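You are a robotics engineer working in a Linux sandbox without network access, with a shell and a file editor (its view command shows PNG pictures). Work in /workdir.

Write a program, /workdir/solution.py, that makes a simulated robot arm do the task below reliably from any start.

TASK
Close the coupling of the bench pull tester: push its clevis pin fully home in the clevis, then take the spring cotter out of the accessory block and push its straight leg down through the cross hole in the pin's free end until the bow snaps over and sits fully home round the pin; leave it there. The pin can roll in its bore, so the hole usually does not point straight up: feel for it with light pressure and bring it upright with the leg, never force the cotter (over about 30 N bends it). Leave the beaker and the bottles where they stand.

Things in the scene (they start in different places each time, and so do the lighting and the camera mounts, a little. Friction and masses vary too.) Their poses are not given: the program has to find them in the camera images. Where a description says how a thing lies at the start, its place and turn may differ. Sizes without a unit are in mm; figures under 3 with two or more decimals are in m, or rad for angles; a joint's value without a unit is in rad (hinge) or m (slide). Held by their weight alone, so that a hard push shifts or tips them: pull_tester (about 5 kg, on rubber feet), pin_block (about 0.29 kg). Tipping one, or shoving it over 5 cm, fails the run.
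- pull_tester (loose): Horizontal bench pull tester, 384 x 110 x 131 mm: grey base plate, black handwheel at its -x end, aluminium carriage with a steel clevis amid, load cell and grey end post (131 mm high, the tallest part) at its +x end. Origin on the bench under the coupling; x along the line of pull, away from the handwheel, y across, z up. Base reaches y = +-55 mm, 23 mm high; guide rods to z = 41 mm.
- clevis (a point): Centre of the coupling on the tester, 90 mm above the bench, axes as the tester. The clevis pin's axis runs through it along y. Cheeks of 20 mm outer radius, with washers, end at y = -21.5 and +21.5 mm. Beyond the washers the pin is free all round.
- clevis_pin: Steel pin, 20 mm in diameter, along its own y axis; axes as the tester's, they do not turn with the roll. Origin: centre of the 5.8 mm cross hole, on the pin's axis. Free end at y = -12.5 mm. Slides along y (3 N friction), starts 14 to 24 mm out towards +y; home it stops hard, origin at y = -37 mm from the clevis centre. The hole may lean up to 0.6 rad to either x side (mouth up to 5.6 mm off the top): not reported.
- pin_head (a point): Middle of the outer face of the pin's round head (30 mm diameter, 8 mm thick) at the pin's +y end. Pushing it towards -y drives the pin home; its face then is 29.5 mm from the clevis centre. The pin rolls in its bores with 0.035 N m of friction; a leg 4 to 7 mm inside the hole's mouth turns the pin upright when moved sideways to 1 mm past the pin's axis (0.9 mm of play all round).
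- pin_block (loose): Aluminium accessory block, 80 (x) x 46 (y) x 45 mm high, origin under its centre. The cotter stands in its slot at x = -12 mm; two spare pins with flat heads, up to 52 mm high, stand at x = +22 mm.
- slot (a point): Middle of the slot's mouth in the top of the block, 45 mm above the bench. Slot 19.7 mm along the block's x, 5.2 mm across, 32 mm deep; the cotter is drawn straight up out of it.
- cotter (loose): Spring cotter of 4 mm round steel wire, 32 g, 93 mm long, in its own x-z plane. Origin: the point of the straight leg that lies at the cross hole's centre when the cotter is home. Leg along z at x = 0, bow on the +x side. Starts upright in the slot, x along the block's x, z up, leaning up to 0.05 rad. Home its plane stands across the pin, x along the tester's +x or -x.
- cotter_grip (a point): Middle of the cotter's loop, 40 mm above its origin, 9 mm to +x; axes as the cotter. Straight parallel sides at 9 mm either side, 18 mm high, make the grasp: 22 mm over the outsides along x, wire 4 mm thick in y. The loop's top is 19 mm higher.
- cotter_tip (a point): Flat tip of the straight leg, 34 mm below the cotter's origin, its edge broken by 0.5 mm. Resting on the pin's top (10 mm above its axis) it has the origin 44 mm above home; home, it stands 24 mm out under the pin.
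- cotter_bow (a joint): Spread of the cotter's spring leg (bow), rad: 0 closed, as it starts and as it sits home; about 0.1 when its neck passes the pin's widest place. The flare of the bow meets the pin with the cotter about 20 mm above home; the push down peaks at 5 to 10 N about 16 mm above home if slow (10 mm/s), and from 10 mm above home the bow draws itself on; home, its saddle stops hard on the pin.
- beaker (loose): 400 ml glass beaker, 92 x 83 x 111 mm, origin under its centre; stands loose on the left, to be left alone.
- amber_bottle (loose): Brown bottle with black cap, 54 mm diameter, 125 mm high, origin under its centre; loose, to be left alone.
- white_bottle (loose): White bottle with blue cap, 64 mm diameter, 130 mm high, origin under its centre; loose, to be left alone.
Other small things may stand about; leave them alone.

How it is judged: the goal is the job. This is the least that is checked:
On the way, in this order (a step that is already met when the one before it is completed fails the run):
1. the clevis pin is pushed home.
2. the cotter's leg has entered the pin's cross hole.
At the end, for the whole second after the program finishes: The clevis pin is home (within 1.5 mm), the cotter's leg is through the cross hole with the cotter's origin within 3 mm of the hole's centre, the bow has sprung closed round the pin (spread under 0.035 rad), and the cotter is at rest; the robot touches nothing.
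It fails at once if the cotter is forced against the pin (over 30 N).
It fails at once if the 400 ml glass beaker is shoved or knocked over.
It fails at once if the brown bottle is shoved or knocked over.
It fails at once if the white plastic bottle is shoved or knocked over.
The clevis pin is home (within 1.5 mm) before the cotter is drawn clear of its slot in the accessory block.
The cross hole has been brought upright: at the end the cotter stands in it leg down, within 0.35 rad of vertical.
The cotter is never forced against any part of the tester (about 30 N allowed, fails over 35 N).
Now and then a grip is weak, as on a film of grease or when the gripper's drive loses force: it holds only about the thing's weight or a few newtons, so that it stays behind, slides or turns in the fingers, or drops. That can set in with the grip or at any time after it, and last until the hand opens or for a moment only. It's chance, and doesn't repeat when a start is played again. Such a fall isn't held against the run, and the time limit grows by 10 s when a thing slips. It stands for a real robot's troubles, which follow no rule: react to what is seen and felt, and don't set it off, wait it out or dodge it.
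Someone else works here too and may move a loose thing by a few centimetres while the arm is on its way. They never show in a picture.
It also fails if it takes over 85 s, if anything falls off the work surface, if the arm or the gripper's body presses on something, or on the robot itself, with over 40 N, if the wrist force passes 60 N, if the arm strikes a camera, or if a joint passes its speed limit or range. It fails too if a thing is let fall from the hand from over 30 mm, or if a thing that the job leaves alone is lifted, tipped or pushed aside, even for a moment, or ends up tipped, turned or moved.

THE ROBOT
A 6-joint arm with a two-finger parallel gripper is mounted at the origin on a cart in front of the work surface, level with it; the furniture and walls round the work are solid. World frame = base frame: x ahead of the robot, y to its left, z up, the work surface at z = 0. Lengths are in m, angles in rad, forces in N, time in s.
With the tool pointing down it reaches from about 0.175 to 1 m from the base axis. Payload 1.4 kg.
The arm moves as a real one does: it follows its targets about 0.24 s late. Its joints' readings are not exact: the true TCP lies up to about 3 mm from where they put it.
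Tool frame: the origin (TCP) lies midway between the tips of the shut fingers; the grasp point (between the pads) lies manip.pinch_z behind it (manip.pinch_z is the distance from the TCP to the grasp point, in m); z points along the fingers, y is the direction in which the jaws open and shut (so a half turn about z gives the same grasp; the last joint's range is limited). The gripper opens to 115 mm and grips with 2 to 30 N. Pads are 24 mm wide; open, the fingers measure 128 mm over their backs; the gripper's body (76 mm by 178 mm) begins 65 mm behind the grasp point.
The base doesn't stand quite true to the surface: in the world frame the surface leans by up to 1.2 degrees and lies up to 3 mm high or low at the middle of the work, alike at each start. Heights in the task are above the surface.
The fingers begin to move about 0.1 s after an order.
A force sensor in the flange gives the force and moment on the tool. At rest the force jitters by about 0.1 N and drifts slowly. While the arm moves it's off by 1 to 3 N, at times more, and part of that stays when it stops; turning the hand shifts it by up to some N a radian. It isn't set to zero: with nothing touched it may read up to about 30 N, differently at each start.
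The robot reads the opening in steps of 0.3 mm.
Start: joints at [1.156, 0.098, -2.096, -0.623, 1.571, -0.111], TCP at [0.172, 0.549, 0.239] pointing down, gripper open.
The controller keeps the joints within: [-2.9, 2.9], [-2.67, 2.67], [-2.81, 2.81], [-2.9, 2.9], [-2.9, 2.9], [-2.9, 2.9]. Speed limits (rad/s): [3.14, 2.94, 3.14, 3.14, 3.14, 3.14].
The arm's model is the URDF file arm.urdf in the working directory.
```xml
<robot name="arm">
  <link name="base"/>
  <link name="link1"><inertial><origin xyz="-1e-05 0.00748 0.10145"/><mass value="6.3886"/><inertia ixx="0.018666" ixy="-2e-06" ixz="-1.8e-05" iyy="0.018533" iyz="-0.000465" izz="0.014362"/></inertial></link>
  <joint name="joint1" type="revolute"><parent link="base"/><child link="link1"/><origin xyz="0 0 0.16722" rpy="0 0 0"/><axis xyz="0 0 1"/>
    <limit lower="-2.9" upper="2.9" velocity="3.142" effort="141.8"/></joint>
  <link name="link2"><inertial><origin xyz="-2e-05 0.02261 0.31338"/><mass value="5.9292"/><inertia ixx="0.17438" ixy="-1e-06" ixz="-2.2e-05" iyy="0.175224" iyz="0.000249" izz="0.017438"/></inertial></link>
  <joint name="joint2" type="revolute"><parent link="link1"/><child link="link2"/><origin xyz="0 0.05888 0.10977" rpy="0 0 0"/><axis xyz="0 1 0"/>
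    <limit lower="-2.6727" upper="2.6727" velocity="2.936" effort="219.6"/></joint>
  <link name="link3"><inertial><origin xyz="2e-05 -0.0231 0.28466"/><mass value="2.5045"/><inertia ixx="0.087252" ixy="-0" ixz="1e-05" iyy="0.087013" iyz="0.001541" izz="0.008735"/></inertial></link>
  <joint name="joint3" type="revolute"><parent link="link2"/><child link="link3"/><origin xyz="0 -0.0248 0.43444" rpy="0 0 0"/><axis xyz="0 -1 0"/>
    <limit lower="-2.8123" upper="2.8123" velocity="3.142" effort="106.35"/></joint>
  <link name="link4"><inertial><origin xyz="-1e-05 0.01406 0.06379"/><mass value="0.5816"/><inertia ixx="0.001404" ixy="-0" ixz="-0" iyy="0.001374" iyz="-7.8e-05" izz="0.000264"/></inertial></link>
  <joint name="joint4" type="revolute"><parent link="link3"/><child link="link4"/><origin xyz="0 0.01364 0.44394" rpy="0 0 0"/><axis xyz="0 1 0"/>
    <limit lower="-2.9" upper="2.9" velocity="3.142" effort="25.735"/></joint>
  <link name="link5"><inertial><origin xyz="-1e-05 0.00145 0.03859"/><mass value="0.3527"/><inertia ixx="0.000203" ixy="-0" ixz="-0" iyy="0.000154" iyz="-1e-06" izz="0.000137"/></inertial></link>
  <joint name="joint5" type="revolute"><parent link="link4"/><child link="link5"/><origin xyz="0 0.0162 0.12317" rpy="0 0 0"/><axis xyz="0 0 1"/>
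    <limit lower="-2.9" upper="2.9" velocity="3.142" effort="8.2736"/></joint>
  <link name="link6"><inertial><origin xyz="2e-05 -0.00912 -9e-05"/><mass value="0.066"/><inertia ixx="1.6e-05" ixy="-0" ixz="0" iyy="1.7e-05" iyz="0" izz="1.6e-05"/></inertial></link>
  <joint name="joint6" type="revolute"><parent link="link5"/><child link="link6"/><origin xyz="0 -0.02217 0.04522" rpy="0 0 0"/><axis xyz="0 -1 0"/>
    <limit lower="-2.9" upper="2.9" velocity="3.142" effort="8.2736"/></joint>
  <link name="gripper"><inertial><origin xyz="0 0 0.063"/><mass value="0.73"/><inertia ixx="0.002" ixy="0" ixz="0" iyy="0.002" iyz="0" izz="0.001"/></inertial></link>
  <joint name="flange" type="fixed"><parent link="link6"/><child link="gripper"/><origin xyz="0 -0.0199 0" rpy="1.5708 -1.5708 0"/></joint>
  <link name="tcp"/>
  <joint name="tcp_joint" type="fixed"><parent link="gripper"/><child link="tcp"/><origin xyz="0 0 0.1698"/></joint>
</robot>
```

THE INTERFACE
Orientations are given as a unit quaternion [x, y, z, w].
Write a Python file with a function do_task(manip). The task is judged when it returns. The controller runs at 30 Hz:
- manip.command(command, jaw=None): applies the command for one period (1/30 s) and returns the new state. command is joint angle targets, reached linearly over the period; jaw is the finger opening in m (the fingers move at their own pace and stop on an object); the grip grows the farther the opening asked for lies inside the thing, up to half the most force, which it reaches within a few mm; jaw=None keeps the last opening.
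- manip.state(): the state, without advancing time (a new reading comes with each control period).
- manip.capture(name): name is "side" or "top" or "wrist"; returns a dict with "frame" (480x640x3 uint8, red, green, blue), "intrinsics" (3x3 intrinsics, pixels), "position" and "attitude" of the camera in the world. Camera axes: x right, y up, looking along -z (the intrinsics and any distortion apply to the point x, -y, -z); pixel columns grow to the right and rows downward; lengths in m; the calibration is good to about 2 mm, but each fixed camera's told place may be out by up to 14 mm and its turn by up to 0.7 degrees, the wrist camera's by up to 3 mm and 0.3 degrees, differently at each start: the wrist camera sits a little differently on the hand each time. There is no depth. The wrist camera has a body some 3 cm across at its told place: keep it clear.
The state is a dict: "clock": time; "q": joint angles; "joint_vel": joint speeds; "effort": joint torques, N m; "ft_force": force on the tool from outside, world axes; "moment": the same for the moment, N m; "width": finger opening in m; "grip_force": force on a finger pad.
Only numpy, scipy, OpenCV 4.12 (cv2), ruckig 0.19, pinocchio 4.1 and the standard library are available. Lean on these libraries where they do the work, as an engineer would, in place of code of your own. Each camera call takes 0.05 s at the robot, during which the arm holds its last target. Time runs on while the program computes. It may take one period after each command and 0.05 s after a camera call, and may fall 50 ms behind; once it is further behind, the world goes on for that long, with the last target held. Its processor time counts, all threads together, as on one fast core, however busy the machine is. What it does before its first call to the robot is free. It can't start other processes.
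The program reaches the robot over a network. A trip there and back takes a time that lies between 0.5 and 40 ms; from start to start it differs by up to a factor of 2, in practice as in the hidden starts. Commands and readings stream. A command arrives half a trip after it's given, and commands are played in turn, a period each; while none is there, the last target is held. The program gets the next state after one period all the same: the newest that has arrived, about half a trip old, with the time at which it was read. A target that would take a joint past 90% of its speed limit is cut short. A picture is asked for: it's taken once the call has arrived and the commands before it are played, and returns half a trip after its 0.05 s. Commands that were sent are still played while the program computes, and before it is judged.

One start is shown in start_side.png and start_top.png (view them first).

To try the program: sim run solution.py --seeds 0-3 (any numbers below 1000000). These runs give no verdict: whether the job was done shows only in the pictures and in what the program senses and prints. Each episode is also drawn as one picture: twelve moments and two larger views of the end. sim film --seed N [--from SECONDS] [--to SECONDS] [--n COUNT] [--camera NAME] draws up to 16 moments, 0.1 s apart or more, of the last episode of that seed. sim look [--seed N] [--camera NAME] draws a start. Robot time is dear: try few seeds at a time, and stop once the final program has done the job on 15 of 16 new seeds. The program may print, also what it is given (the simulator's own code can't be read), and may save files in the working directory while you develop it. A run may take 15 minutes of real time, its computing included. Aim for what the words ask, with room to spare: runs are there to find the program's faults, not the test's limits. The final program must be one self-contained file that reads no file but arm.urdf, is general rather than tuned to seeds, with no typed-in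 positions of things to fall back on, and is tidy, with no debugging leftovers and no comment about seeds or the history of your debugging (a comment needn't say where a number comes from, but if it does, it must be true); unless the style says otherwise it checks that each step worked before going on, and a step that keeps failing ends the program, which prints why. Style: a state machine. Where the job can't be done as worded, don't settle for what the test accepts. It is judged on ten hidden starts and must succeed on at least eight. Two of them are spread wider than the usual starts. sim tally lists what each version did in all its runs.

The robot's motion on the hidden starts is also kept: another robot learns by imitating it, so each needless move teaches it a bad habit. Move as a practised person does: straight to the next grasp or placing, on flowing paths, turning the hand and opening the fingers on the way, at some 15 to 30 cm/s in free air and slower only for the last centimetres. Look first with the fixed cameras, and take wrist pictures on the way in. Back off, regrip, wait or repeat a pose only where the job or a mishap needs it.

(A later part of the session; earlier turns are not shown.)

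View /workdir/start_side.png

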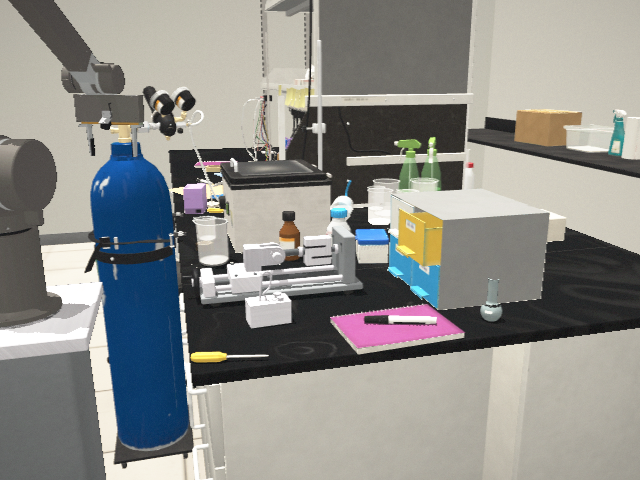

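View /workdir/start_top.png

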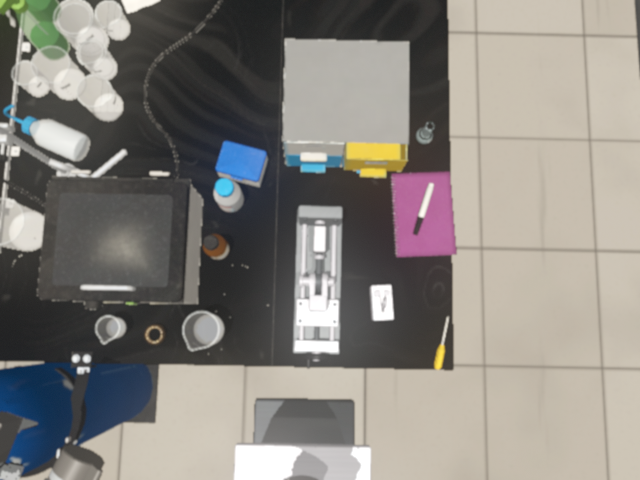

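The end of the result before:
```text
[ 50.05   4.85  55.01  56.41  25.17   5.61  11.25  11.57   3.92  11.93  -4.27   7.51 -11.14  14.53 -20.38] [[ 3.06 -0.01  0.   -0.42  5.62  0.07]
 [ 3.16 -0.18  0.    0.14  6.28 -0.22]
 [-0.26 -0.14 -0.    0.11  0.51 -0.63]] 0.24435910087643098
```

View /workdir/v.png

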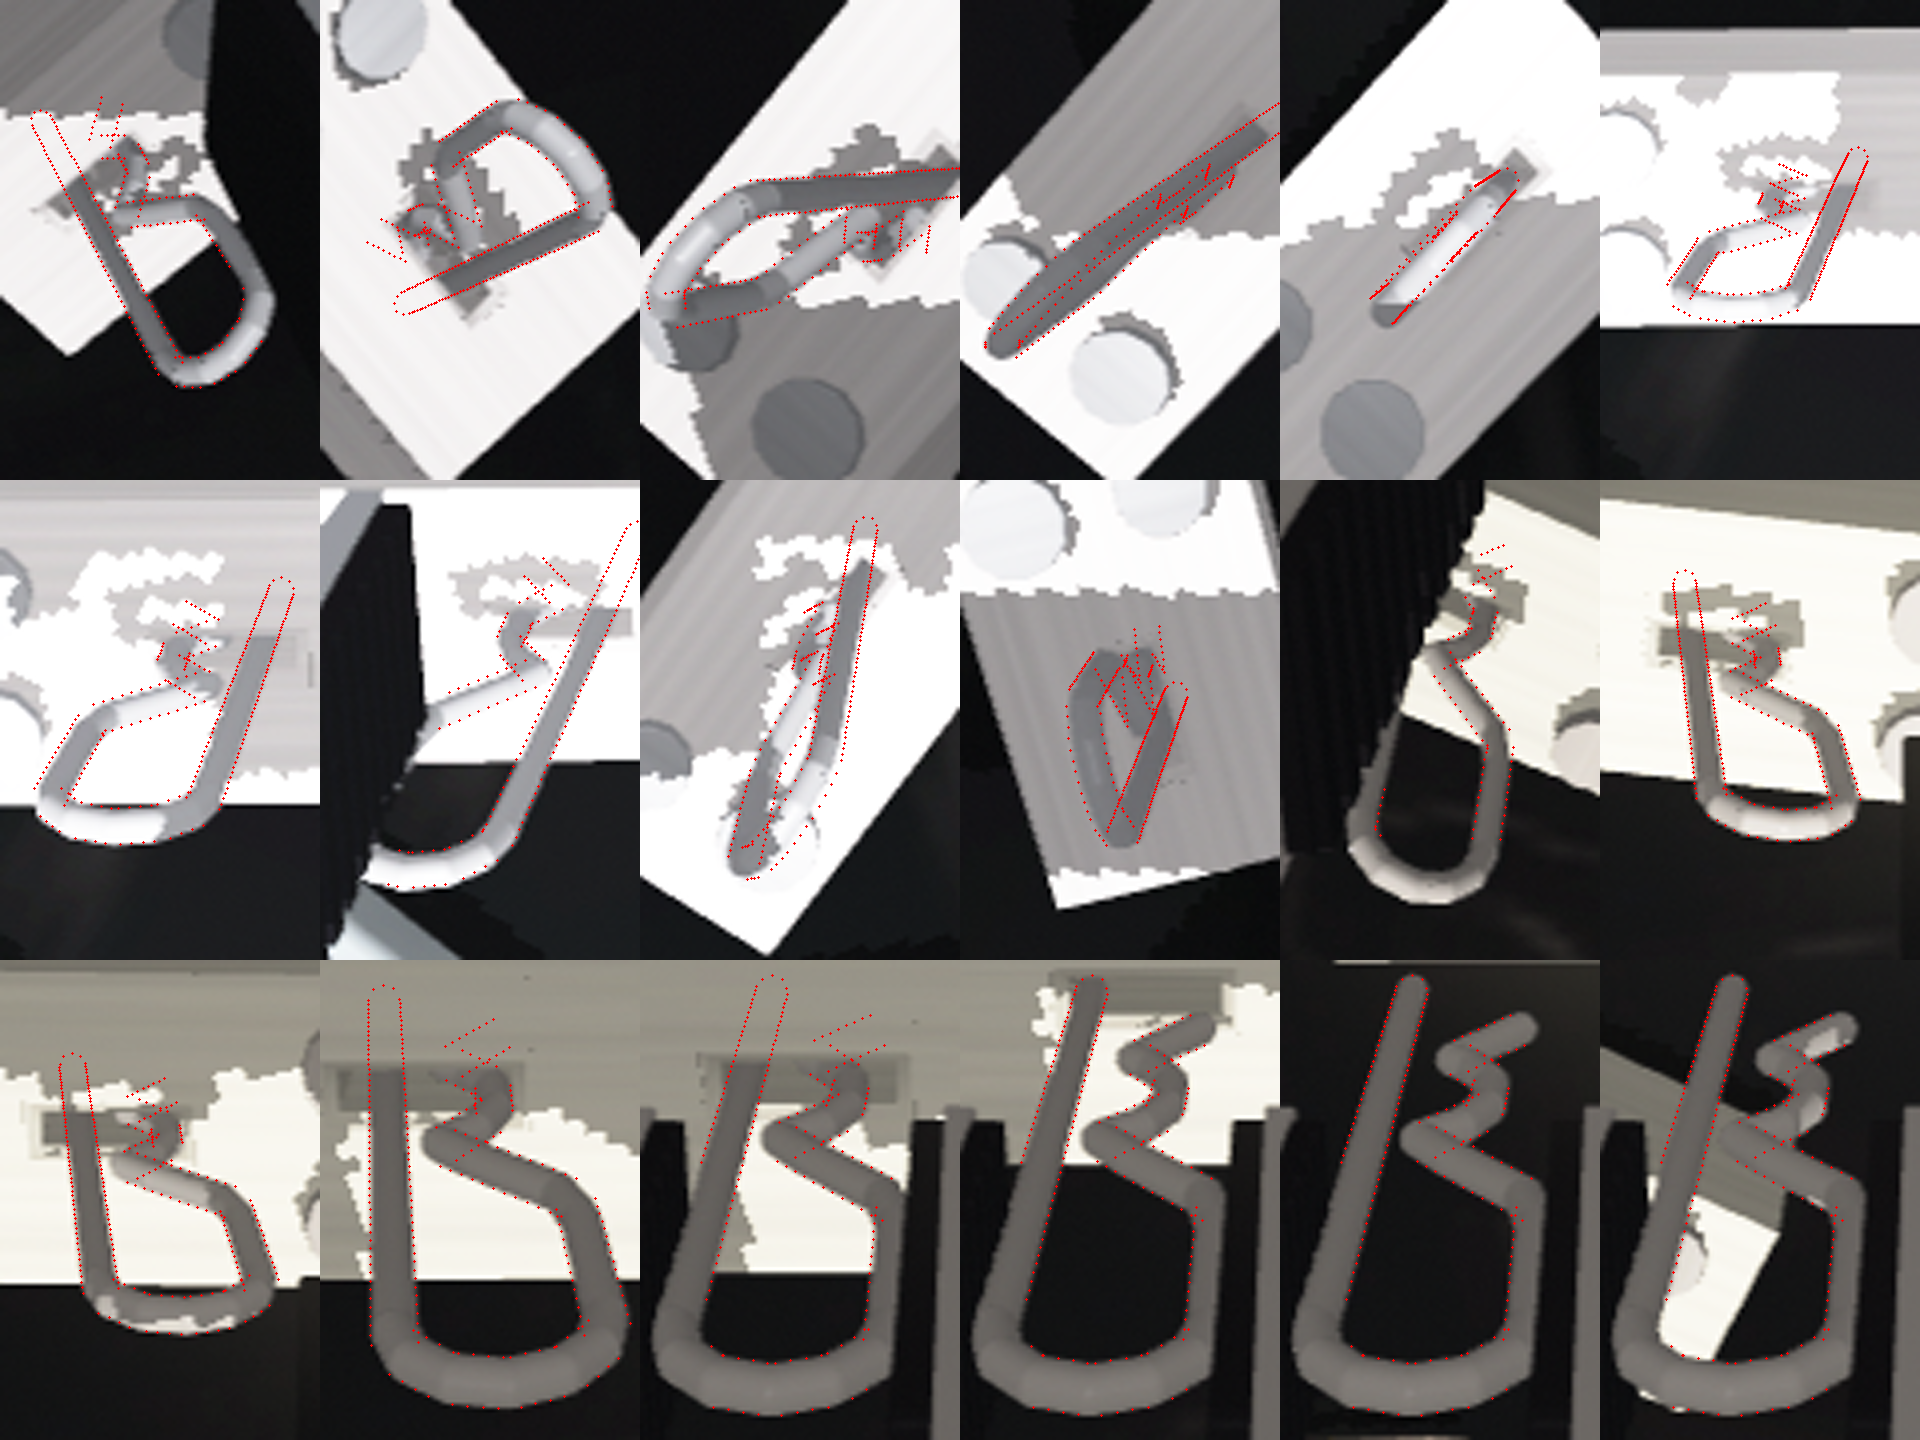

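```bash
cd /workdir; cat > solution.py <<'E'
"""Close the pull tester's coupling: push the clevis pin home and fit the spring cotter.

Things are found by matching edge models to the camera pictures. The job itself is the
state machine in class Job. Lengths are in mm, angles in rad, forces in N.
"""
import time
from collections import Counter

import cv2
import numpy as np
import pinocchio as pin
import ruckig
from numpy.linalg import inv, norm
from scipy.spatial.transform import Rotation

cv2.setNumThreads(1)

PERIOD = 1 / 30
X, Y, Z = np.eye(3)
DOWN = np.diag([1.0, -1.0, -1.0])

PIN_RADIUS, HOLE_RADIUS = 10.0, 2.9
HOLE = np.array([0.0, -37.0, 90.0])      # centre of the cross hole in the tester, pin home
HEAD_HOME, PIN_TRAVEL = 29.5, 24.0       # y of the head's face when home; farthest it starts out
TIP = np.array([0.0, 0.0, -34.0])        # in the cotter
GRIP = np.array([9.0, 0.0, 40.0])        # in the cotter
IN_SLOT = np.array([-19.1, 0.0, 47.0])   # the upright cotter's origin in the block
SLOT_DEPTH = 32.0
FINGER_HALF_WIDTH = 12.0
JAW_OPEN, JAW_GRIP = 60.0, 10.0

TOUCH_FORCE = 2.5                        # feeling for the hole
PIN_FORCE = 7.0                          # the pin's hard stop
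SEAT_FORCE = 17.0                        # the most the cotter is pushed with


# ---------------------------------------------------------------- geometry

def frame(position, rotation=np.eye(3)):
    pose = np.eye(4)
    pose[:3, :3], pose[:3, 3] = rotation, position
    return pose


def turn(rotation_vector):
    return cv2.Rodrigues(np.asarray(rotation_vector, float))[0]


def turned(pose, rotation_vector, pivot=(0.0, 0.0, 0.0)):
    """The pose turned about a point of its own, in its own axes."""
    rotation = turn(rotation_vector)
    return pose @ frame(pivot - rotation @ pivot, rotation)


def apply(pose, points):
    return np.asarray(points, float) @ pose[:3, :3].T + pose[:3, 3]


def unit(vectors):
    return vectors / np.maximum(norm(vectors, axis=-1, keepdims=True), 1e-9)


def grid(xs, ys, zs):
    return np.stack(np.meshgrid(xs, ys, zs), -1).reshape(-1, 3).astype(float)


def spread(span, step):
    count = int(span / step + 1e-6)
    return np.arange(-count, count + 1) * step


# ---------------------------------------------------------------- edge models

class Shape:
    """Points on the edges of a solid built from boxes, cylinders and wires."""

    def __init__(self, spacing):
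        self.spacing = spacing
        self.rows = np.zeros((0, 14))    # point, tangent, two face normals, rounding, side of a wire
        self.boxes, self.cylinders = [], []

    def add(self, points, tangent, face1, face2, radius, side=0):
        rows = np.zeros((len(points), 14))
        rows[:, 0:3], rows[:, 3:6], rows[:, 6:9], rows[:, 9:12] = points, tangent, face1, face2
        rows[:, 12], rows[:, 13] = radius, side
        self.rows = np.vstack([self.rows, rows])

    def line(self, a, b):
        count = max(1, round(norm(b - a) / self.spacing))
        return a + np.outer((np.arange(count) + 0.5) / count, b - a)

    def box(self, xs, ys, zs, radius=0.0):
        limits, axes = np.array([xs, ys, zs], float), np.eye(3)
        self.boxes.append(limits + [0.3 * radius, -0.3 * radius])
        inner = limits + [radius, -radius]
        for k, i, j in ((0, 1, 2), (1, 2, 0), (2, 0, 1)):
            for a, b in ((0, 0), (0, 1), (1, 0), (1, 1)):
                ends = np.zeros((2, 3))
                ends[:, k], ends[:, i], ends[:, j] = inner[k], inner[i, a], inner[j, b]
                self.add(self.line(*ends), axes[k], (2 * a - 1) * axes[i], (2 * b - 1) * axes[j], radius)

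    def wire(self, path, radius):
        path = np.asarray(path, float)
        for a, b in zip(path, path[1:]):
            for side in (-1, 1):
                self.add(self.line(a, b), unit(b - a), 0, 0, radius, side)

    def cylinder(self, k, span, centre, radius, rims=(0, 1), sides=True):
        """A cylinder along axis k, with its centre in the other two coordinates."""
        (i, j), axes = [a for a in range(3) if a != k], np.eye(3)
        ends = np.zeros((2, 3))
        ends[:, k], ends[:, i], ends[:, j] = span, centre[0], centre[1]
        self.cylinders.append((k, [i, j], span, centre, radius))
        if sides:
            self.wire(ends, radius)
        count = max(16, int(2 * np.pi * radius / min(self.spacing, 5)))
        angles = np.linspace(0, 2 * np.pi, count, endpoint=False)
        radial = np.outer(np.cos(angles), axes[i]) + np.outer(np.sin(angles), axes[j])
        for end in rims:
            self.add(ends[end] + radius * radial, np.cross(axes[k], radial), (2 * end - 1) * axes[k], radial, 0)

    def hides(self, points, eye):
        """Which of the points the solid hides from the eye."""
        ray = eye - points
        ray = unit(np.where(np.abs(ray) < 1e-6, 1e-6, ray))
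        hidden = np.zeros(len(points), bool)
        for limits in self.boxes:
            a, b = (limits[:, 0] - points) / ray, (limits[:, 1] - points) / ray
            hidden |= np.maximum(a, b).min(1) - np.maximum(np.minimum(a, b).max(1), 0) > 1.0
        for k, others, span, centre, radius in self.cylinders:
            p, d = points[:, others] - centre, ray[:, others]
            dd, pd = (d * d).sum(1), (p * d).sum(1)
            root = np.sqrt(np.maximum(pd ** 2 - dd * ((p * p).sum(1) - (radius - 0.1) ** 2), 0))
            a, b = (span[0] - points[:, k]) / ray[:, k], (span[1] - points[:, k]) / ray[:, k]
            enter = np.maximum((-pd - root) / dd, np.minimum(a, b))
            leave = np.minimum((-pd + root) / dd, np.maximum(a, b))
            hidden |= leave - np.maximum(enter, 0) > 1.0
        return hidden

    def outline(self, eye, creases):
        """Points, tangents and outward normals of the edges seen from the eye."""
        point, tangent, face1, face2 = (self.rows[:, i:i + 3] for i in (0, 3, 6, 9))
        radius, side = self.rows[:, 12], self.rows[:, 13]
        view = eye - point
        front1, front2 = (face1 * view).sum(1) > 0, (face2 * view).sum(1) > 0
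        normal = unit(np.cross(tangent, view))
        normal *= np.where(side != 0, side, np.sign((normal * (face1 + face2)).sum(1) + 1e-9))[:, None]
        silhouette = (side != 0) | (front1 ^ front2)
        point = point + radius[:, None] * np.where(silhouette[:, None], normal, unit(face1 + face2))
        seen = np.flatnonzero(silhouette | (front1 & front2 & (radius < 1.6) & creases))
        seen = seen[~self.hides(point[seen], eye)]
        return point[seen], tangent[seen], normal[seen]


def tester_shape():
    shape = Shape(6)
    shape.box((-165, 185), (-55, 55), (9, 22.8), 3)                 # base plate
    shape.box((141.5, 169.5), (-50, 50), (20, 131), 4)              # end post
    shape.box((-159, -135), (-50, 50), (20, 54.6), 2)               # bearing block
    shape.box((-101, -39), (-49, 49), (26, 60), 2.5)                # carriage
    shape.box((-67, -33.2), (-19.25, 19.25), (55, 110), 1)          # root of the clevis
    shape.box((66.4, 124.4), (-13, 13), (59, 121.3), 3)             # load cell
    for side in (-1, 1):
        cheek = sorted((8.75 * side, 19.25 * side))
        shape.box((-33.2, 0), cheek, (70, 110))
        shape.cylinder(1, cheek, (0, 90), 20, sides=False)
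        shape.cylinder(0, (-135, 141.5), (36 * side, 36), 5.1, rims=())             # guide rod
        for x in (-90, -50):
            shape.cylinder(2, (58, 61.7), (x, 40 * side), 4, rims=(1,), sides=False)  # screw head
    shape.cylinder(0, (-135, 141.5), (0, 35), 6, rims=())           # lead screw
    shape.cylinder(0, (18, 66.4), (0, 90), 7.5, rims=())            # pull rod
    shape.cylinder(0, (52.5, 60.2), (0, 90), 11)                    # its nut
    shape.cylinder(1, (-8, 8), (0, 90), 19, rims=())                # its eye
    return shape


def pin_shape():
    """The parts of the clevis pin that stand out of the clevis when it is home."""
    shape = Shape(1.5)
    shape.cylinder(1, (-48.5, -24), (0, 90), PIN_RADIUS, rims=())
    shape.cylinder(1, (-49.5, -48.5), (0, 90), PIN_RADIUS - 0.6, rims=(0,), sides=False)
    shape.cylinder(1, (21.5, HEAD_HOME - 0.4), (0, 90), 15)
    return shape


def block_shape():
    shape = Shape(3)
    shape.box((-40, 40), (-23, 23), (0, 45))
    return shape


def cotter_shape():
    path = [(0, -34), (0, 50), (4.2, 55), (9, 56.5), (13.8, 55), (18, 50), (18, 25),
            (5.6, 11.2), (11.7, 3.9), (11.9, -4.3), (7.5, -11.1), (14.5, -20.4)]
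    shape = Shape(1.5)
    shape.wire([(x, 0, z) for x, z in path], 2)
    shape.cylinder(2, (-34, -30), (0, 0), 1.8, rims=(0,), sides=False)
    return shape


def pad_shape(width):
    shape = Shape(1.5)
    for side in (-1, 1):
        shape.box((-10.85, 10.85), sorted((side * (width / 2 - 0.27), side * (width / 2 + 2.8))), (-47.6, -1))
    return shape


PLAN_CELL = 5.0


def plan_template(half, patches):
    """A thing's brightness seen from above on the dark bench: patches (x0, x1, half y, value)."""
    x, y = np.meshgrid(np.arange(-half[0], half[0]) + 0.5, np.arange(-half[1], half[1]) + 0.5)
    image = np.zeros(x.shape, np.float32)
    for x0, x1, half_y, value in patches:
        image[(x > x0) & (x < x1) & (abs(y) < half_y)] = value
    return cv2.resize(image, None, fx=1 / PLAN_CELL, fy=1 / PLAN_CELL, interpolation=cv2.INTER_AREA)


TESTER, PIN, BLOCK, COTTER = tester_shape(), pin_shape(), block_shape(), cotter_shape()
TESTER_PLAN = plan_template((200, 80), [(-165, 185, 55, 0.75), (-159, -135, 50, 1), (-101, -39, 49, 1),
                                        (-20, 66, 8, 0.3), (70, 130, 13, 1)])
BLOCK_PLAN = plan_template((55, 40), [(-42, 42, 25, 1)])


# ---------------------------------------------------------------- vision

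class Picture:
    """A camera picture and the ways of finding a shape in it.

    Long searches call breathe() now and then, so that the arm keeps moving meanwhile.
    A polarity of +1 (-1) looks only for outlines that are brighter (darker) inside.
    """

    def __init__(self, shot, breathe):
        self.rgb, self.K, self.breathe = shot["frame"], np.asarray(shot["intrinsics"], float), breathe
        self.pose = frame(1000 * np.asarray(shot["position"]), Rotation.from_quat(shot["attitude"]).as_matrix() @ DOWN)
        self.grey = cv2.cvtColor(self.rgb, cv2.COLOR_RGB2GRAY).astype(np.float32)
        self.smooth = cv2.GaussianBlur(self.grey, (0, 0), 0.7)
        self.free = np.ones(self.grey.shape, np.uint8)
        self.tool = None
        self.solids = []                 # (shape, pose) of what may hide the thing looked for

    def pixels(self, in_camera):
        return in_camera[..., :2] / in_camera[..., 2:] * self.K[0, 0] + self.K[:2, 2]

    def project(self, points):
        return self.pixels(apply(inv(self.pose), points))

    @staticmethod
    def sample(image, uv):
        uv = uv.astype(np.float32)
        return cv2.remap(image, uv[..., 0], uv[..., 1], cv2.INTER_LINEAR, borderMode=cv2.BORDER_REPLICATE)

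    def usable(self, uv):
        u, v = np.round(uv).astype(int).T
        rows, columns = self.free.shape
        inside = (u > 3) & (u < columns - 4) & (v > 3) & (v < rows - 4)
        return inside & (self.free[v.clip(0, rows - 1), u.clip(0, columns - 1)] > 0)

    def mask_fingers(self, width):
        for side in (-1, 1):
            finger = [(x, y, z) for x in (-13, 13) for y, z in ((0.8, 1), (7.5, 1), (0.8, -70), (24, -70))]
            for part in (finger, grid((-20, 20), (-6, 50), (-60, -72))):
                corners = (np.array(part) + width / 2 * Y) * [1, side, 1]
                hull = cv2.convexHull(self.project(apply(self.tool, corners)).round().astype(np.int32))
                cv2.fillConvexPoly(self.free, hull, 0)

    def edges(self, shape, pose, polarity):
        """The shape's visible edge points, their pixels and their outward normals in the picture."""
        in_camera = inv(self.pose) @ pose
        point, tangent, normal = shape.outline(inv(in_camera)[:3, 3], creases=polarity == 0)
        for solid, place in self.solids:
            if solid is not shape:
                seen = ~solid.hides(apply(inv(place) @ pose, point), apply(inv(place), self.pose[:3, 3]))
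                point, tangent, normal = point[seen], tangent[seen], normal[seen]
        uv = self.pixels(apply(in_camera, point))
        along = self.pixels(apply(in_camera, point + 0.5 * tangent)) - uv
        outward = self.pixels(apply(in_camera, point + 0.5 * normal)) - uv
        across = unit(along[:, ::-1] * [1, -1])
        return point, uv, across * np.sign((across * outward).sum(1) + 1e-12)[:, None]

    def nearest_steps(self, uv, across, reach, polarity):
        """Offset along each normal to the most plausible step in brightness, and its strength."""
        offsets = np.arange(-reach - 1, reach + 1.1, 0.5)
        line = uv[:, None] + offsets[None, :, None] * across[:, None]
        along = across[:, None, ::-1] * [1.2, -1.2]
        profile = sum(self.sample(self.smooth, line + k * along) for k in (-1, 0, 1)) / 3
        slope = profile[:, :-2] - profile[:, 2:]
        slope = np.maximum(polarity * slope, 0) if polarity else np.abs(slope)
        middle, offsets = slope[:, 1:-1], offsets[2:-2]
        peak = (middle >= slope[:, :-2]) & (middle > slope[:, 2:])
        best = (peak * np.minimum(middle, 25) * np.exp(-(offsets / reach) ** 2)).argmax(1)
        n = np.arange(len(uv))
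        a, b, c = slope[n, best], slope[n, best + 1], slope[n, best + 2]
        fine = np.clip(0.5 * (a - c) / np.minimum(a - 2 * b + c, -1e-6), -0.5, 0.5)
        return offsets[best] + 0.5 * fine, b * peak[n, best]

    def fit(self, shape, guess, shift, swing, reaches=(6, 4, 3, 2, 2), polarity=0, pivot=(0.0, 0.0, 0.0)):
        """Refine a pose that is uncertain by shift along and swing about the shape's axes.

        Returns the pose and the share of the shape's edges that the picture confirms.
        """
        prior = 1 / np.concatenate([np.broadcast_to(shift, 3), np.broadcast_to(swing, 3)]) ** 2
        change, pose, share = np.zeros(6), guess, 0.0
        for i, reach in enumerate(reaches):
            self.breathe()
            if i in (0, 2):
                point, uv, across = self.edges(shape, pose, polarity)
                usable = self.usable(uv)
                point, across = point[usable], across[usable]
                if len(point) < 20:
                    return guess, 0.0
            in_camera = inv(self.pose) @ pose
            p = apply(in_camera, point)
            offset, strength = self.nearest_steps(self.pixels(p), across, reach, polarity)
            gain = np.column_stack([across, -(across * p[:, :2]).sum(1) / p[:, 2]]) * self.K[0, 0] / p[:, 2:]
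            gain = gain @ in_camera[:3, :3]
            J = np.hstack([gain, np.cross(point - pivot, gain)])
            step = np.zeros(6)
            for scale in (reach / 2, reach / 3, reach / 4):
                weight = np.clip((strength - 2) / 10, 0, 1) / (1 + ((offset - J @ step) / scale) ** 2) ** 2
                step = np.linalg.solve(J.T @ (weight[:, None] * J) + np.diag(prior),
                                       J.T @ (weight * offset) - prior * change)
            change += step
            pose = turned(guess @ frame(change[:3]), change[3:], pivot)
            share = np.mean((np.abs(offset - J @ step) < 0.8) & (strength > 3))
        return pose, share

    def search(self, shape, poses, moves, blur, polarity=0):
        """The best matching of the poses, each shifted by each of the moves in its own axes."""
        soft = cv2.GaussianBlur(np.sqrt(self.grey + 10), (0, 0), blur)
        slope = np.dstack([cv2.Sobel(soft, -1, 1, 0), cv2.Sobel(soft, -1, 0, 1)])
        slope *= (self.free / np.maximum(cv2.magnitude(slope[..., 0], slope[..., 1]), 2.0))[..., None]
        slope[[0, -1]] = slope[:, [0, -1]] = 0
        best_score, best = -np.inf, poses[0]
        for pose in poses:
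            point, _, across = self.edges(shape, pose, polarity)
            if len(point) < 20:
                continue
            pick = np.linspace(0, len(point) - 1, min(160, len(point))).astype(int)
            in_camera = inv(self.pose) @ pose
            point, (nu, nv) = apply(in_camera, point[pick]), across[pick].T.astype(np.float32)
            for part in np.array_split(moves, 1 + len(moves) // 800):
                self.breathe()
                g = self.sample(slope, self.pixels(point + (part @ in_camera[:3, :3].T)[:, None]))
                normal, tangent = g[..., 0] * nu + g[..., 1] * nv, g[..., 0] * nv - g[..., 1] * nu
                score = ((-polarity * normal if polarity else np.abs(normal)) - np.abs(tangent)).mean(1)
                if score.max() > best_score:
                    best_score, best = score.max(), pose @ frame(part[score.argmax()])
        return best

    def find_from_above(self, template, yaws):
        """Match a template to the bench in front of the robot. Returns the pose and its score."""
        size, height = 220, 42.0
        white = cv2.GaussianBlur(self.rgb.min(2).astype(np.float32), (0, 0), 0.8)
        corner = -(size - 1) / 2 * PLAN_CELL
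        cells = np.array([[PLAN_CELL, 0, corner], [0, PLAN_CELL, corner], [0, 0, 1]])
        pattern = template - template.mean()
        best, best_score = None, -np.inf
        for yaw in yaws:
            self.breathe()
            plane = frame((-corner, 0, height), turn(yaw * Z))
            warp = self.K @ (inv(self.pose) @ plane)[:3, [0, 1, 3]] @ cells
            plan = cv2.warpPerspective(white, warp, (size, size), flags=cv2.INTER_LINEAR | cv2.WARP_INVERSE_MAP,
                                       borderMode=cv2.BORDER_REPLICATE)
            contrast = cv2.matchTemplate(plan, pattern, cv2.TM_CCORR) / (pattern ** 2).sum()
            scores = cv2.matchTemplate(plan, template, cv2.TM_CCOEFF_NORMED) * np.clip(contrast / 90, 0, 1)
            _, score, _, spot = cv2.minMaxLoc(scores)
            if score > best_score:
                middle = corner + (spot + (np.array(template.shape[::-1]) - 1) / 2) * PLAN_CELL
                best, best_score = plane @ frame((*middle, -height)), score
        return best, best_score

    def hole_scores(self, tester):
        """How well the cross hole's mouth shows at each of ROLLS and SLIDES."""
        angles = np.linspace(0, 2 * np.pi, 24, endpoint=False)
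        level = np.log(self.smooth + 10)
        roll, slide = ROLLS[:, None, None], SLIDES[None, :, None]

        def ring(radius):
            x, y = radius * np.cos(angles), radius * np.sin(angles)
            z = np.sqrt(PIN_RADIUS ** 2 - x ** 2)
            points = np.stack(np.broadcast_arrays(x * np.cos(roll) + z * np.sin(roll), y + slide,
                                                  z * np.cos(roll) - x * np.sin(roll)), -1)
            return self.sample(level, self.project(apply(tester, points.reshape(-1, len(angles), 3) + HOLE)))

        step = np.tanh((ring(HOLE_RADIUS + 0.6) - ring(HOLE_RADIUS - 0.6)) / 0.1)
        return step.mean(1).reshape(len(ROLLS), len(SLIDES))


ROLLS, SLIDES = spread(0.8, 0.02), spread(2.0, 0.2)


# ---------------------------------------------------------------- motion

class Arm:
    """Streams jerk-limited tool motion; a new goal blends into the motion under way.

    The planned coordinates are x, y, z, the yaw of the downward tool and two tilts.
    """

    def __init__(self, manip):
        self.manip = manip
        self.model = pin.buildModelFromUrdf("arm.urdf")
        self.data, self.tcp = self.model.createData(), self.model.getFrameId("tcp")
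        self.planner = ruckig.Ruckig(6, PERIOD)
        self.plan, self.planned = ruckig.InputParameter(6), ruckig.OutputParameter(6)
        self.plan.synchronization = ruckig.Synchronization.Phase
        self.plan.max_acceleration = [700, 700, 700, 3.5, 3, 3]
        self.plan.max_jerk = [5000, 5000, 5000, 25, 25, 25]
        self.state = manip.state()
        self.q = np.array(self.state["q"], float)
        self.forces = [np.array(self.state["ft_force"])]
        self.jaw, self.done, self.stamp = self.width, True, time.process_time()
        self.halt(self.pose)

    @property
    def pose(self):
        pin.framesForwardKinematics(self.model, self.data, np.asarray(self.state["q"], float))
        placement = self.data.oMf[self.tcp]
        return frame(1000 * placement.translation, placement.rotation)

    @property
    def commanded(self):
        c = self.plan.current_position
        return frame(c[:3], turn((c[4], c[5], 0)) @ turn(c[3] * Z) @ DOWN)

    @property
    def width(self):
        return 1000 * self.state["width"]

    @property
    def remaining(self):
        return norm(np.subtract(self.plan.target_position, self.plan.current_position)[:3])

    def force(self, periods=2):
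        return np.mean(self.forces[-periods:], axis=0)

    def coordinates(self, pose):
        axis = np.cross(Z, -pose[:3, 2])
        tilt = unit(axis) * np.arctan2(norm(axis), -pose[2, 2])
        level, near = turn(-tilt) @ pose[:3, 0], self.plan.current_position[3]
        yaw = near + (np.arctan2(level[1], level[0]) - near + np.pi) % (2 * np.pi) - np.pi
        return np.array([*pose[:3, 3], yaw, *tilt[:2]])

    def joints_for(self, pose):
        goal, q = pin.SE3(pose[:3, :3].copy(), pose[:3, 3] / 1000), self.q
        for _ in range(20):
            pin.framesForwardKinematics(self.model, self.data, q)
            error = pin.log6(self.data.oMf[self.tcp].actInv(goal)).vector
            if np.abs(error).max() < 1e-7:
                break
            J = pin.computeFrameJacobian(self.model, self.data, q, self.tcp)
            q = q + np.linalg.solve(J.T @ J + 1e-6 * np.eye(6), J.T @ error)
        return q

    def go(self, pose, speed):
        goal = self.coordinates(pose)
        share = np.maximum(np.abs(unit(goal[:3] - self.plan.current_position[:3])), 0.3)
        self.plan.target_position = goal
        self.plan.max_velocity = [*(speed * share), 1.3, 0.8, 0.8]
        self.done = False

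    def halt(self, pose):
        self.plan.current_position = self.coordinates(pose)
        self.plan.current_velocity = self.plan.current_acceleration = [0.0] * 6
        self.go(pose, 10)

    def step(self):
        self.done = self.planner.update(self.plan, self.planned) == ruckig.Result.Finished
        self.planned.pass_to_input(self.plan)
        self.q = self.joints_for(self.commanded)
        self.state = self.manip.command(self.q, self.jaw / 1000)
        self.forces = self.forces[-9:] + [np.array(self.state["ft_force"])]
        self.stamp = time.process_time()

    def breathe(self):
        if time.process_time() - self.stamp > PERIOD / 2:
            self.step()

    def run(self, within=0.0):
        while not self.done and self.remaining >= within:
            self.step()

    def move(self, pose, speed, within=0.0):
        self.go(pose, speed)
        self.run(within)

    def wait(self, seconds, until=lambda: False):
        for _ in range(round(seconds / PERIOD)):
            if until():
                return True
            self.step()
        return until()

    def catch_up(self, within):
        """Let the arm, which lags, come within a distance of its goal."""
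        goal = np.array(self.plan.target_position[:3])
        while not self.done and norm(self.pose[:3, 3] - goal) > within:
            self.step()
        self.wait(0.5, lambda: norm(self.pose[:3, 3] - goal) <= within)

    def move_until(self, pose, speed, stop, linger=0.0):
        """Head for the pose, and stay for linger seconds, unless stop() says so. True if it did."""
        self.go(pose, speed)
        while not self.done and not stop():
            self.step()
        return self.wait(linger, stop)


# ---------------------------------------------------------------- the job

class Failure(Exception):
    pass


class Job:
    """The state machine. Each state is a method that returns the next state."""

    VISITS = 5

    def __init__(self, manip):
        self.manip, self.arm = manip, Arm(manip)
        self.pinch = 1000 * manip.pinch_z
        self.told_mount = self.mount = None      # the wrist camera in the tool
        self.tester = self.block = None          # poses in the world
        self.held = None                         # the cotter in the tool
        self.evidence = np.zeros((len(ROLLS), len(SLIDES)))
        self.zero = self.arm.force()
        self.trouble = "no reason noted"

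    def run(self):
        state, visits = self.survey, Counter()
        while state:
            visits[state] += 1
            if visits[state] > self.VISITS:
                raise Failure(f"{state.__name__} keeps failing: {self.trouble}")
            print(f"{self.arm.state['clock']:5.1f} s  {state.__name__}")
            state = state()

    def retry(self, state, trouble):
        print(f"         {trouble}")
        self.trouble = trouble
        return state

    # ---- sensing

    def capture(self, name):
        shot = self.manip.capture(name)
        self.arm.stamp = time.process_time()
        return Picture(shot, self.arm.breathe)

    def look(self):
        """A wrist picture, with the camera's pose corrected and the fingers masked."""
        picture = self.capture("wrist")
        picture.tool = picture.pose @ inv(self.told_mount)
        picture.pose = picture.tool @ self.mount
        picture.mask_fingers(1000 * self.manip.state()["width"])
        return picture

    @staticmethod
    def locate(picture, shape, guess, enough, polarity):
        """Fit a thing that stands on the bench, searching wider if it is not where it was."""
        def refine(pose):
            return picture.fit(shape, pose, 4, 0.015, polarity=polarity, pivot=(0, 0, 60))

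        best = refine(guess)
        for span, swing in ((40, 0.05), (75, 0.4)):
            if best[1] >= enough:
                break
            poses = [turned(guess, angle * Z) for angle in spread(swing, 0.05)]
            found = picture.search(shape, poses, grid(spread(span, 2.5), spread(span, 2.5), 0), 2.0, polarity)
            best = max(best, refine(found), key=lambda result: result[1])
        DBG('locate', best[0], best[1])
        return best[0] if best[1] >= 0.8 * enough else None

    def see_tester(self, picture):
        pose = self.locate(picture, TESTER, self.tester, 0.66, 0)
        if pose is not None:
            self.tester = pose
        return pose is not None

    def see_block(self, picture):
        pose = self.locate(picture, BLOCK, self.block, 0.8, 1)
        if pose is not None:
            self.block = pose
        return pose is not None

    def see_pin_out(self, picture):
        """How far the pin stands out from home."""
        picture.solids = [(TESTER, self.tester)]
        found = picture.search(PIN, [self.tester], grid(0, np.arange(-1, PIN_TRAVEL + 2, 0.25), 0), 1.0)
        DBG('pin out', (inv(self.tester) @ found)[1, 3])
        return (inv(self.tester) @ found)[1, 3]

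    def see_hole(self, picture):
        scores = picture.hole_scores(self.tester)
        i, j = np.unravel_index(scores.argmax(), scores.shape)
        DBG('hole', ROLLS[i], SLIDES[j], scores.max())
        self.evidence = 0.7 * self.evidence + np.maximum(scores, 0) ** 2

    def see_held_cotter(self, picture):
        """Measure how the cotter sits between the fingers. False if it is not there."""
        def refine(pose, loose):
            return picture.fit(COTTER, pose, (0.5, 1.5, loose), (0.03, 0.01, 0.03), (4, 3, 2, 2), pivot=GRIP)

        expected = picture.tool @ self.held
        pose, share = refine(expected, 0.3)
        if share < 0.62:
            poses = [turned(expected, angle * X, GRIP) for angle in spread(0.5, 0.04)]
            found = picture.search(COTTER, poses, grid(0, spread(8, 1), spread(24, 1)), 1.3)
            pose, share = max((pose, share), refine(found, 3.0), key=lambda result: result[1])
        DBG('held', inv(picture.tool) @ pose, share, apply(inv(picture.tool) @ pose, TIP))
        if share >= 0.55:
            self.held = inv(picture.tool) @ pose
        return share >= 0.55

    def holding(self):
        return 17 < self.arm.width < 27

    def load(self):
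        """The force on the tool since the last zeroing, in the tester's axes."""
        return self.tester[:3, :3].T @ (self.arm.force() - self.zero)

    def tip(self, tool=None):
        """The held cotter's tip from the hole's centre, in the tester's axes."""
        tool = self.arm.pose if tool is None else tool
        return apply(inv(self.tester) @ tool @ self.held, TIP) - HOLE

    def mouth(self):
        """The best estimate of the hole's mouth, from the hole's centre."""
        i, j = np.unravel_index(self.evidence.argmax(), self.evidence.shape)
        return np.array([PIN_RADIUS * np.sin(ROLLS[i]), SLIDES[j], PIN_RADIUS * np.cos(ROLLS[i])])

    # ---- poses of the tool

    @staticmethod
    def over(thing, point):
        """The tool at a point of a thing, jaws along its x, the camera on its +y side."""
        return thing @ frame(point, turn(np.pi / 2 * Z) @ DOWN)

    def grasp_pose(self, cotter, above=0.0):
        pose = self.over(cotter, GRIP + (above - self.pinch) * Z)
        return pose if pose[:3, 0] @ self.tester[:3, 1] > 0 else turned(pose, np.pi * Z)

    def tip_at(self, x, y, z):
        """The tool's pose that stands the held cotter upright across the pin, its tip at x, y, z."""
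        facing = turn(0 * Z if self.held[1, 0] > 0 else np.pi * Z)
        return self.tester @ frame(HOLE + (x, y, z) - TIP, facing) @ inv(self.held)

    def rise_to(self, height, speed=200):
        pose = self.arm.commanded
        pose[2, 3] = max(pose[2, 3], height)
        self.arm.move(pose, speed, within=10)

    # ---- states

    def survey(self):
        """Find the tester and the block from above, and the wrist camera's place from the pads."""
        arm, top = self.arm, self.capture("top")
        if self.mount is None:
            wrist, tool = self.capture("wrist"), arm.pose
            self.told_mount, pads = inv(tool) @ wrist.pose, pad_shape(arm.width)
            seen, share = wrist.fit(pads, tool, 3, 0.004, (14, 9, 5, 3, 2), polarity=-1)
            DBG('pads', inv(tool) @ seen, share)
            if share < 0.6:
                return self.retry(self.survey, "the finger pads do not show in the wrist picture")
            self.mount = inv(seen) @ wrist.pose
        self.tester, score = top.find_from_above(TESTER_PLAN, spread(1.0, 0.05))
        if score < 0.55:
            return self.retry(self.survey, "the tester does not show in the top picture")
        arm.go(self.over(self.tester, (0, 60, 220)), 300)
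        self.block, score = top.find_from_above(BLOCK_PLAN, spread(1.5, 0.1))
        if score < 0.6:
            return self.retry(self.survey, "the block does not show in the top picture")
        return self.reach_pin

    def reach_pin(self):
        """Bring the shut fingers down beside the pin's head."""
        arm = self.arm
        arm.jaw = 0.0
        if arm.commanded[2, 3] > 200:
            arm.move(self.over(self.tester, (0, 60, 220)), 300, within=70)
        arm.move(self.over(self.tester, (0, 70, 150)), 220, within=45)
        if not self.see_tester(self.look()):
            return self.retry(self.survey, "the tester does not show in the wrist picture")
        beside = HEAD_HOME + PIN_TRAVEL + FINGER_HALF_WIDTH + 5
        for _ in range(self.VISITS):
            arm.move(self.over(self.tester, (0, beside, 118)), 150, within=15)
            before = self.tester
            if self.see_tester(self.look()) and norm(self.tester[:3, 3] - before[:3, 3]) < 8:
                break
        self.zero = arm.force(4)
        if arm.move_until(self.over(self.tester, (0, beside, 83)), 120,
                          lambda: self.load()[2] > 8 or arm.remaining < 3) and self.load()[2] > 8:
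            arm.halt(arm.pose)
            self.rise_to(150)
            return self.retry(self.reach_pin, "the fingers came down on something")
        return self.push_pin

    def push_pin(self):
        """Slide the pin in with the side of the fingers until it stops hard."""
        arm, home = self.arm, HEAD_HOME + FINGER_HALF_WIDTH
        self.zero = arm.force(4)
        stopped = (arm.move_until(self.over(self.tester, (0, home + 1.5, 82)), 35, lambda: self.load()[1] > PIN_FORCE + 2)
                   or arm.move_until(self.over(self.tester, (0, home - 6, 82)), 7, lambda: self.load()[1] > PIN_FORCE, 0.3))
        reached = apply(inv(self.tester), arm.pose[:3, 3])[1]
        DBG('push', stopped, reached, self.load())
        arm.halt(arm.pose)
        arm.move(self.over(self.tester, (0, reached + 9, 92)), 100, within=7)
        arm.move(self.over(self.tester, (0, reached + 5, 150)), 200, within=25)
        if not stopped or abs(reached - home) > 3:
            return self.retry(self.reach_pin, "the pin did not stop where it is home")
        return self.check_pin

    def check_pin(self):
        """On the way across the tester, see that the pin is home and how its hole leans."""
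        arm = self.arm
        arm.jaw = JAW_OPEN
        arm.move(self.over(self.tester, (0, -70, 155)), 200, within=35)
        picture = self.look()
        arm.go(self.grasp_pose(self.block @ frame(IN_SLOT), 75), 220)
        if not self.see_tester(picture) or self.see_pin_out(picture) > 1.25:
            return self.retry(self.reach_pin, "the pin is not home")
        self.see_hole(picture)
        return self.reach_cotter

    def slotted_cotter(self, picture):
        """The pose the cotter takes when the fingers straighten it in the slot, or None."""
        results = []
        for block in (self.block, turned(self.block, np.pi * Z)):
            picture.solids = [(BLOCK, block)]
            poses = [turned(block @ frame(IN_SLOT), lean * Y, TIP) for lean in np.arange(-0.04, 0.17, 0.02)]
            found = picture.search(COTTER, poses, grid(spread(1.5, 0.75), spread(1.5, 0.75), 0), 1.0)
            results.append((picture.fit(COTTER, found, (1, 1, 0.3), 0.02, (3, 2, 2))[1], block))
        DBG('slot', [r[0] for r in results])
        share, block = max(results, key=lambda result: result[0])
        return block @ frame(IN_SLOT) if share > 0.4 else None

    def reach_cotter(self):
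        """Come down over the cotter's loop with the fingers open."""
        arm = self.arm
        arm.jaw = JAW_OPEN
        cotter = self.block @ frame(IN_SLOT)
        arm.move(self.grasp_pose(cotter, 75), 220, within=12)
        if not self.see_block(self.look()):
            raise Failure("the block does not show in the wrist picture")
        for _ in range(self.VISITS):
            arm.move(self.grasp_pose(self.block @ frame(IN_SLOT), 38), 150, within=8)
            before, picture = self.block, self.look()
            if self.see_block(picture) and norm(self.block[:3, 3] - before[:3, 3]) < 5:
                break
        cotter = self.slotted_cotter(picture)
        if cotter is None:
            return self.retry(self.reach_cotter, "the cotter is not in its slot")
        self.zero = arm.force(4)
        goal = self.grasp_pose(cotter)
        if arm.move_until(goal, 100, lambda: self.load()[2] > 6):
            arm.halt(arm.pose)
            self.rise_to(150)
            return self.retry(self.reach_cotter, "the fingers came down on something")
        arm.catch_up(4)
        self.held = inv(goal) @ cotter
        return self.grip_cotter

    def close_fingers(self):
        arm = self.arm
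        arm.jaw = JAW_GRIP
        arm.wait(1.0, lambda: arm.state["grip_force"] > 1 or arm.width < 15)
        arm.wait(0.1)
        DBG('grip', arm.width, arm.state["grip_force"])
        return self.holding()

    def grip_cotter(self):
        if not self.close_fingers():
            self.arm.jaw = JAW_OPEN
            self.arm.wait(0.3)
            self.rise_to(150)
            return self.retry(self.reach_cotter, "the fingers missed the cotter")
        return self.draw_cotter

    def draw_cotter(self):
        """Draw the cotter straight up out of the slot and see that it came along."""
        arm = self.arm
        start = arm.commanded
        arm.move(start @ frame(-(SLOT_DEPTH + 45) * Z), 120, within=25)
        picture = self.look()
        picture.solids = [(BLOCK, self.block)]
        if not (self.see_held_cotter(picture) and self.holding()):
            return self.retry(self.reach_cotter, "the cotter stayed behind")
        return self.carry_cotter

    def carry_cotter(self):
        """Carry the cotter to just above the hole's mouth, measuring both on the way in."""
        arm = self.arm
        x, y, _ = self.mouth()
        arm.move(self.tip_at(x, y - 15, 45), 220, within=10)
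        for height, within in ((20, 4), (15, 0)):
            picture = self.look()
            if not (self.holding() and self.see_held_cotter(picture)):
                raise Failure("the cotter fell")
            if not self.see_tester(picture):
                return self.retry(self.carry_cotter, "the tester does not show in the wrist picture")
            self.see_hole(picture)
            x, y, _ = self.mouth()
            DBG('tip', self.tip(picture.tool), self.mouth())
            arm.go(self.tip_at(x, y, height), 100)
            arm.catch_up(within or 1)
        return self.feel_for_hole

    def feel_for_hole(self):
        """Lower the tip lightly; where it meets the pin instead of the hole, try close by."""
        arm, (x0, y0, _) = self.arm, self.mouth()
        self.zero = arm.force(4)
        for dx, dy in ((0, 0), (0, 1.2), (0, -1.2), (1.5, 0), (-1.5, 0)):
            x, y = x0 + dx, y0 + dy
            surface = np.sqrt(PIN_RADIUS ** 2 - max(abs(x) - 1.75, 0) ** 2)
            arm.move(self.tip_at(x, y, surface + 1.5), 20)
            arm.move_until(self.tip_at(x, y, 3.5), 7,
                           lambda: self.load()[2] > TOUCH_FORCE or self.tip()[2] < 5.5, linger=0.4)
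            DBG('feel', self.tip(), self.load())
            if self.tip()[2] < surface - 2:
                return self.right_pin
            arm.halt(arm.pose)
            arm.move(self.tip_at(x, y, surface + 1.5), 20)
        return self.retry(self.carry_cotter, "the tip did not find the hole")

    def right_pin(self):
        """Roll the hole upright by moving the leg sideways past the pin's axis."""
        arm, (x, y, _) = self.arm, self.tip(self.arm.commanded)
        side = np.sign(x)
        if abs(x) > 0.8:
            arm.move_until(self.tip_at(-2.5 * side, y, 3.5), 9,
                           lambda: side * self.tip()[0] < -0.2 or norm(self.load()) > 12, linger=0.4)
            DBG('right', self.tip(), self.load())
        blocked = arm.move_until(self.tip_at(0, y, -3), 15, lambda: self.load()[2] > 8)
        DBG('right2', self.tip(), self.load())
        if blocked:
            arm.halt(arm.pose)
            arm.move(self.tip_at(*self.tip()[:2], 25), 40)
            self.evidence *= 0
            return self.retry(self.carry_cotter, "the leg did not go down the hole")
        return self.seat_cotter

    def seat_cotter(self):
        """Push the bow over the pin until the saddle stops on it."""
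        arm, y = self.arm, self.mouth()[1]

        def height():
            return self.tip()[2] - TIP[2]

        def stopped():
            return self.load()[2] > (5 if height() < 3 else SEAT_FORCE) or norm(self.load()[:2]) > SEAT_FORCE

        for above, speed in ((21, 25), (11, 10), (2, 18), (-4, 6)):
            if arm.move_until(self.tip_at(0, y, TIP[2] + above), speed, stopped):
                break
        DBG('seat', self.tip(), self.load())
        arm.halt(arm.pose)
        self.look()
        return self.let_go

    def let_go(self):
        arm = self.arm
        arm.jaw = 45.0
        arm.wait(0.6, lambda: arm.width > 30)
        arm.move(arm.commanded @ frame(-55 * Z), 150)
        self.look()
        return None


def do_task(manip):
    try:
        Job(manip).run()
        print("The coupling is closed.")
    except Failure as failure:
        print(f"Stopped: {failure}.")
E
cat >> rec.py <<'E'
def DBG(*a):
    out=[]
    for x in a:
        if isinstance(x,np.ndarray) and x.shape==(4,4): out.append('%s%s'%(x[:3,3].round(1),Rotation.from_matrix(x[:3,:3]).as_euler('xyz',degrees=True).round(1)))
        elif isinstance(x,str): out.append(x)
        else: out.append(str(np.round(np.asarray(x,float),2)))
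    print('      %.2f'%REC.m.state()['clock'],*out)
np.set_printoptions(suppress=True,linewidth=150)
E
cat > go.sh <<'E'
cat solution.py rec.py > dev.py; sim run dev.py --seeds $1
E
sh go.sh 2-3
```

```text
seed 2: ran (22.17 s)
  peaks (forces smoothed over 0.04 s; joint_speed as a share of its limit): {'wrist_N': 11.74, 'joint_speed': 0.27}; upsets: ['pull_tester was moved 19 mm at 3.1 s']
  printed:
      0.0 s  survey
          0.15 pads [-2.4 -0.1 -1.4][-0.1 -0.   0.2] 0.88
      0.3 s  reach_pin
          2.98 locate [542.  -23.8   0.4][ -0.1  -1.  -12. ] 0.8
          3.42 locate [558.4 -32.2   0.2][  0.1  -1.  -12. ] 0.83
          3.67 locate [557.9 -32.5   0.1][ -0.3  -0.9 -12. ] 0.78
      4.2 s  push_pin
          5.78 push 1.0 41.87 [1.29 7.34 0.62]
      6.3 s  check_pin
          7.06 locate [558.4 -33.2   0.8][ -0.2  -1.1 -12. ] 0.7
          7.06 pin out -1.0
          7.06 hole 0.26 0.2 0.97
      7.0 s  reach_cotter
          8.07 locate [ 528.2 -264.3    3.6][ 0.5 -0.  11.5] 0.97
          8.57 locate [ 528.6 -264.4    3. ][-0.5 -0.5 11.8] 0.93
          8.60 slot [0.75 0.26]
      9.5 s  grip_cotter
          10.00 grip 21.24 15.0
     10.0 s  draw_cotter
          10.68 held [ 1.  -9.1 28.5][-180.    -0.2   89.6] 0.67 [ 1.   -9.19 62.51]
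     10.6 s  carry_cotter
          11.90 held [ 1.1 -9.3 28.5][-180.    -0.3   89.3] 0.86 [ 1.16 -9.47 62.5 ]
          12.87 locate [559.5 -32.1   1.3][ -0.2  -1.3 -12. ] 0.62
          12.87 hole 0.26 0.4 0.99
          12.87 tip [  0.4  -58.93  29.28] [2.57 0.2  9.66]
          13.65 held [ 1.2 -9.2 28.5][179.6  -0.4  89.7] 0.82 [ 0.99 -9.45 62.53]
          13.65 locate [558.7 -32.6   0.4][ -0.2  -1.1 -12. ] 0.75
          13.65 hole 0.26 0.0 0.99
          13.65 tip [ 1.76 -1.09 21.88] [2.57 0.2  9.66]
     14.2 s  feel_for_hole
          15.68 feel [2.5  0.21 5.34] [-0.71  0.27  0.7 ]
     15.7 s  right_pin
          16.35 right [-0.25 -0.03  3.61] [ 2.73  0.07 -0.07]
          16.95 right2 [-1.27  0.03 -0.54] [ 1.83 -0.75  2.28]
     16.9 s  seat_cotter
          19.72 seat [  0.38   0.16 -32.48] [-0.77 -0.36  5.08]
     19.7 s  let_go
    The coupling is closed.
    data/run_214411_942.pkl
seed 3: ran (21.33 s)
  peaks (forces smoothed over 0.04 s; joint_speed as a share of its limit): {'wrist_N': 10.53, 'joint_speed': 0.25}; upsets: ['pull_tester was moved 25 mm at 2.4 s']
  printed:
      0.0 s  survey
          0.15 pads [-0.3 -0.5 -3.1][ 0.1 -0.  -0. ] 0.96
      0.3 s  reach_pin
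          3.00 locate [487.  -45.9  -0. ][-0.3 -1.  -4. ] 0.74
          3.55 locate [487.  -45.6  -0. ][-0.2 -1.1 -4. ] 0.77
      4.0 s  push_pin
          5.55 push 1.0 41.9 [0.47 7.83 1.16]
      6.1 s  check_pin
          6.83 locate [487.1 -45.9  -0.2][-0.3 -1.  -4. ] 0.7
          6.83 pin out -0.25
          6.83 hole 0.18 0.0 0.54
      6.8 s  reach_cotter
          7.65 locate [ 426.1 -205.3    0.9][ -0.1  -0.7 -22.7] 0.98
          8.17 locate [ 426.2 -205.8    0.8][ -0.3  -1.  -22.7] 0.95
          8.20 slot [0.83 0.23]
      9.1 s  grip_cotter
          9.63 grip 21.24 14.99
      9.6 s  draw_cotter
          10.52 held [-1.7 -8.8 35.2][-179.4    0.7   87.3] 0.83 [-1.32 -8.4  69.18]
     10.5 s  carry_cotter
          11.43 held [-2.  -8.8 35.1][-179.4    0.7   86.2] 0.79 [-1.59 -8.4  69.14]
          11.43 locate [487.4 -46.3  -0.7][-0.4 -0.9 -3.9] 0.75
          11.43 hole 0.2 0.0 1.0
          11.43 tip [-23.67 -51.53  22.56] [1.79 0.   9.84]
          12.32 held [-1.9 -8.8 35.1][-179.6    0.7   86.3] 0.77 [-1.64 -8.41 69.1 ]
          12.32 locate [487.3 -46.1  -0.4][-0.5 -1.  -4. ] 0.76
          12.32 hole 0.2 0.0 0.54
          12.32 tip [ 0.67 -1.91 20.5 ] [1.99 0.   9.8 ]
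     12.8 s  feel_for_hole
          14.32 feel [1.99 0.03 5.42] [0.3  0.33 0.1 ]
     14.3 s  right_pin
          14.88 right [-0.23  0.52  3.19] [ 1.1  -0.02 -0.22]
          15.48 right2 [-0.85 -0.05 -0.41] [ 2.38 -0.08  0.35]
     15.5 s  seat_cotter
          18.88 seat [  0.38  -0.08 -36.49] [-0.33  0.27  2.9 ]
     18.9 s  let_go
    The coupling is closed.
    data/run_214412_349.pkl
seed 2 drawn, picture: /workdir/pics/film_6_2.png
seed 3 drawn, picture: /workdir/pics/film_6_3.png
2 run
```

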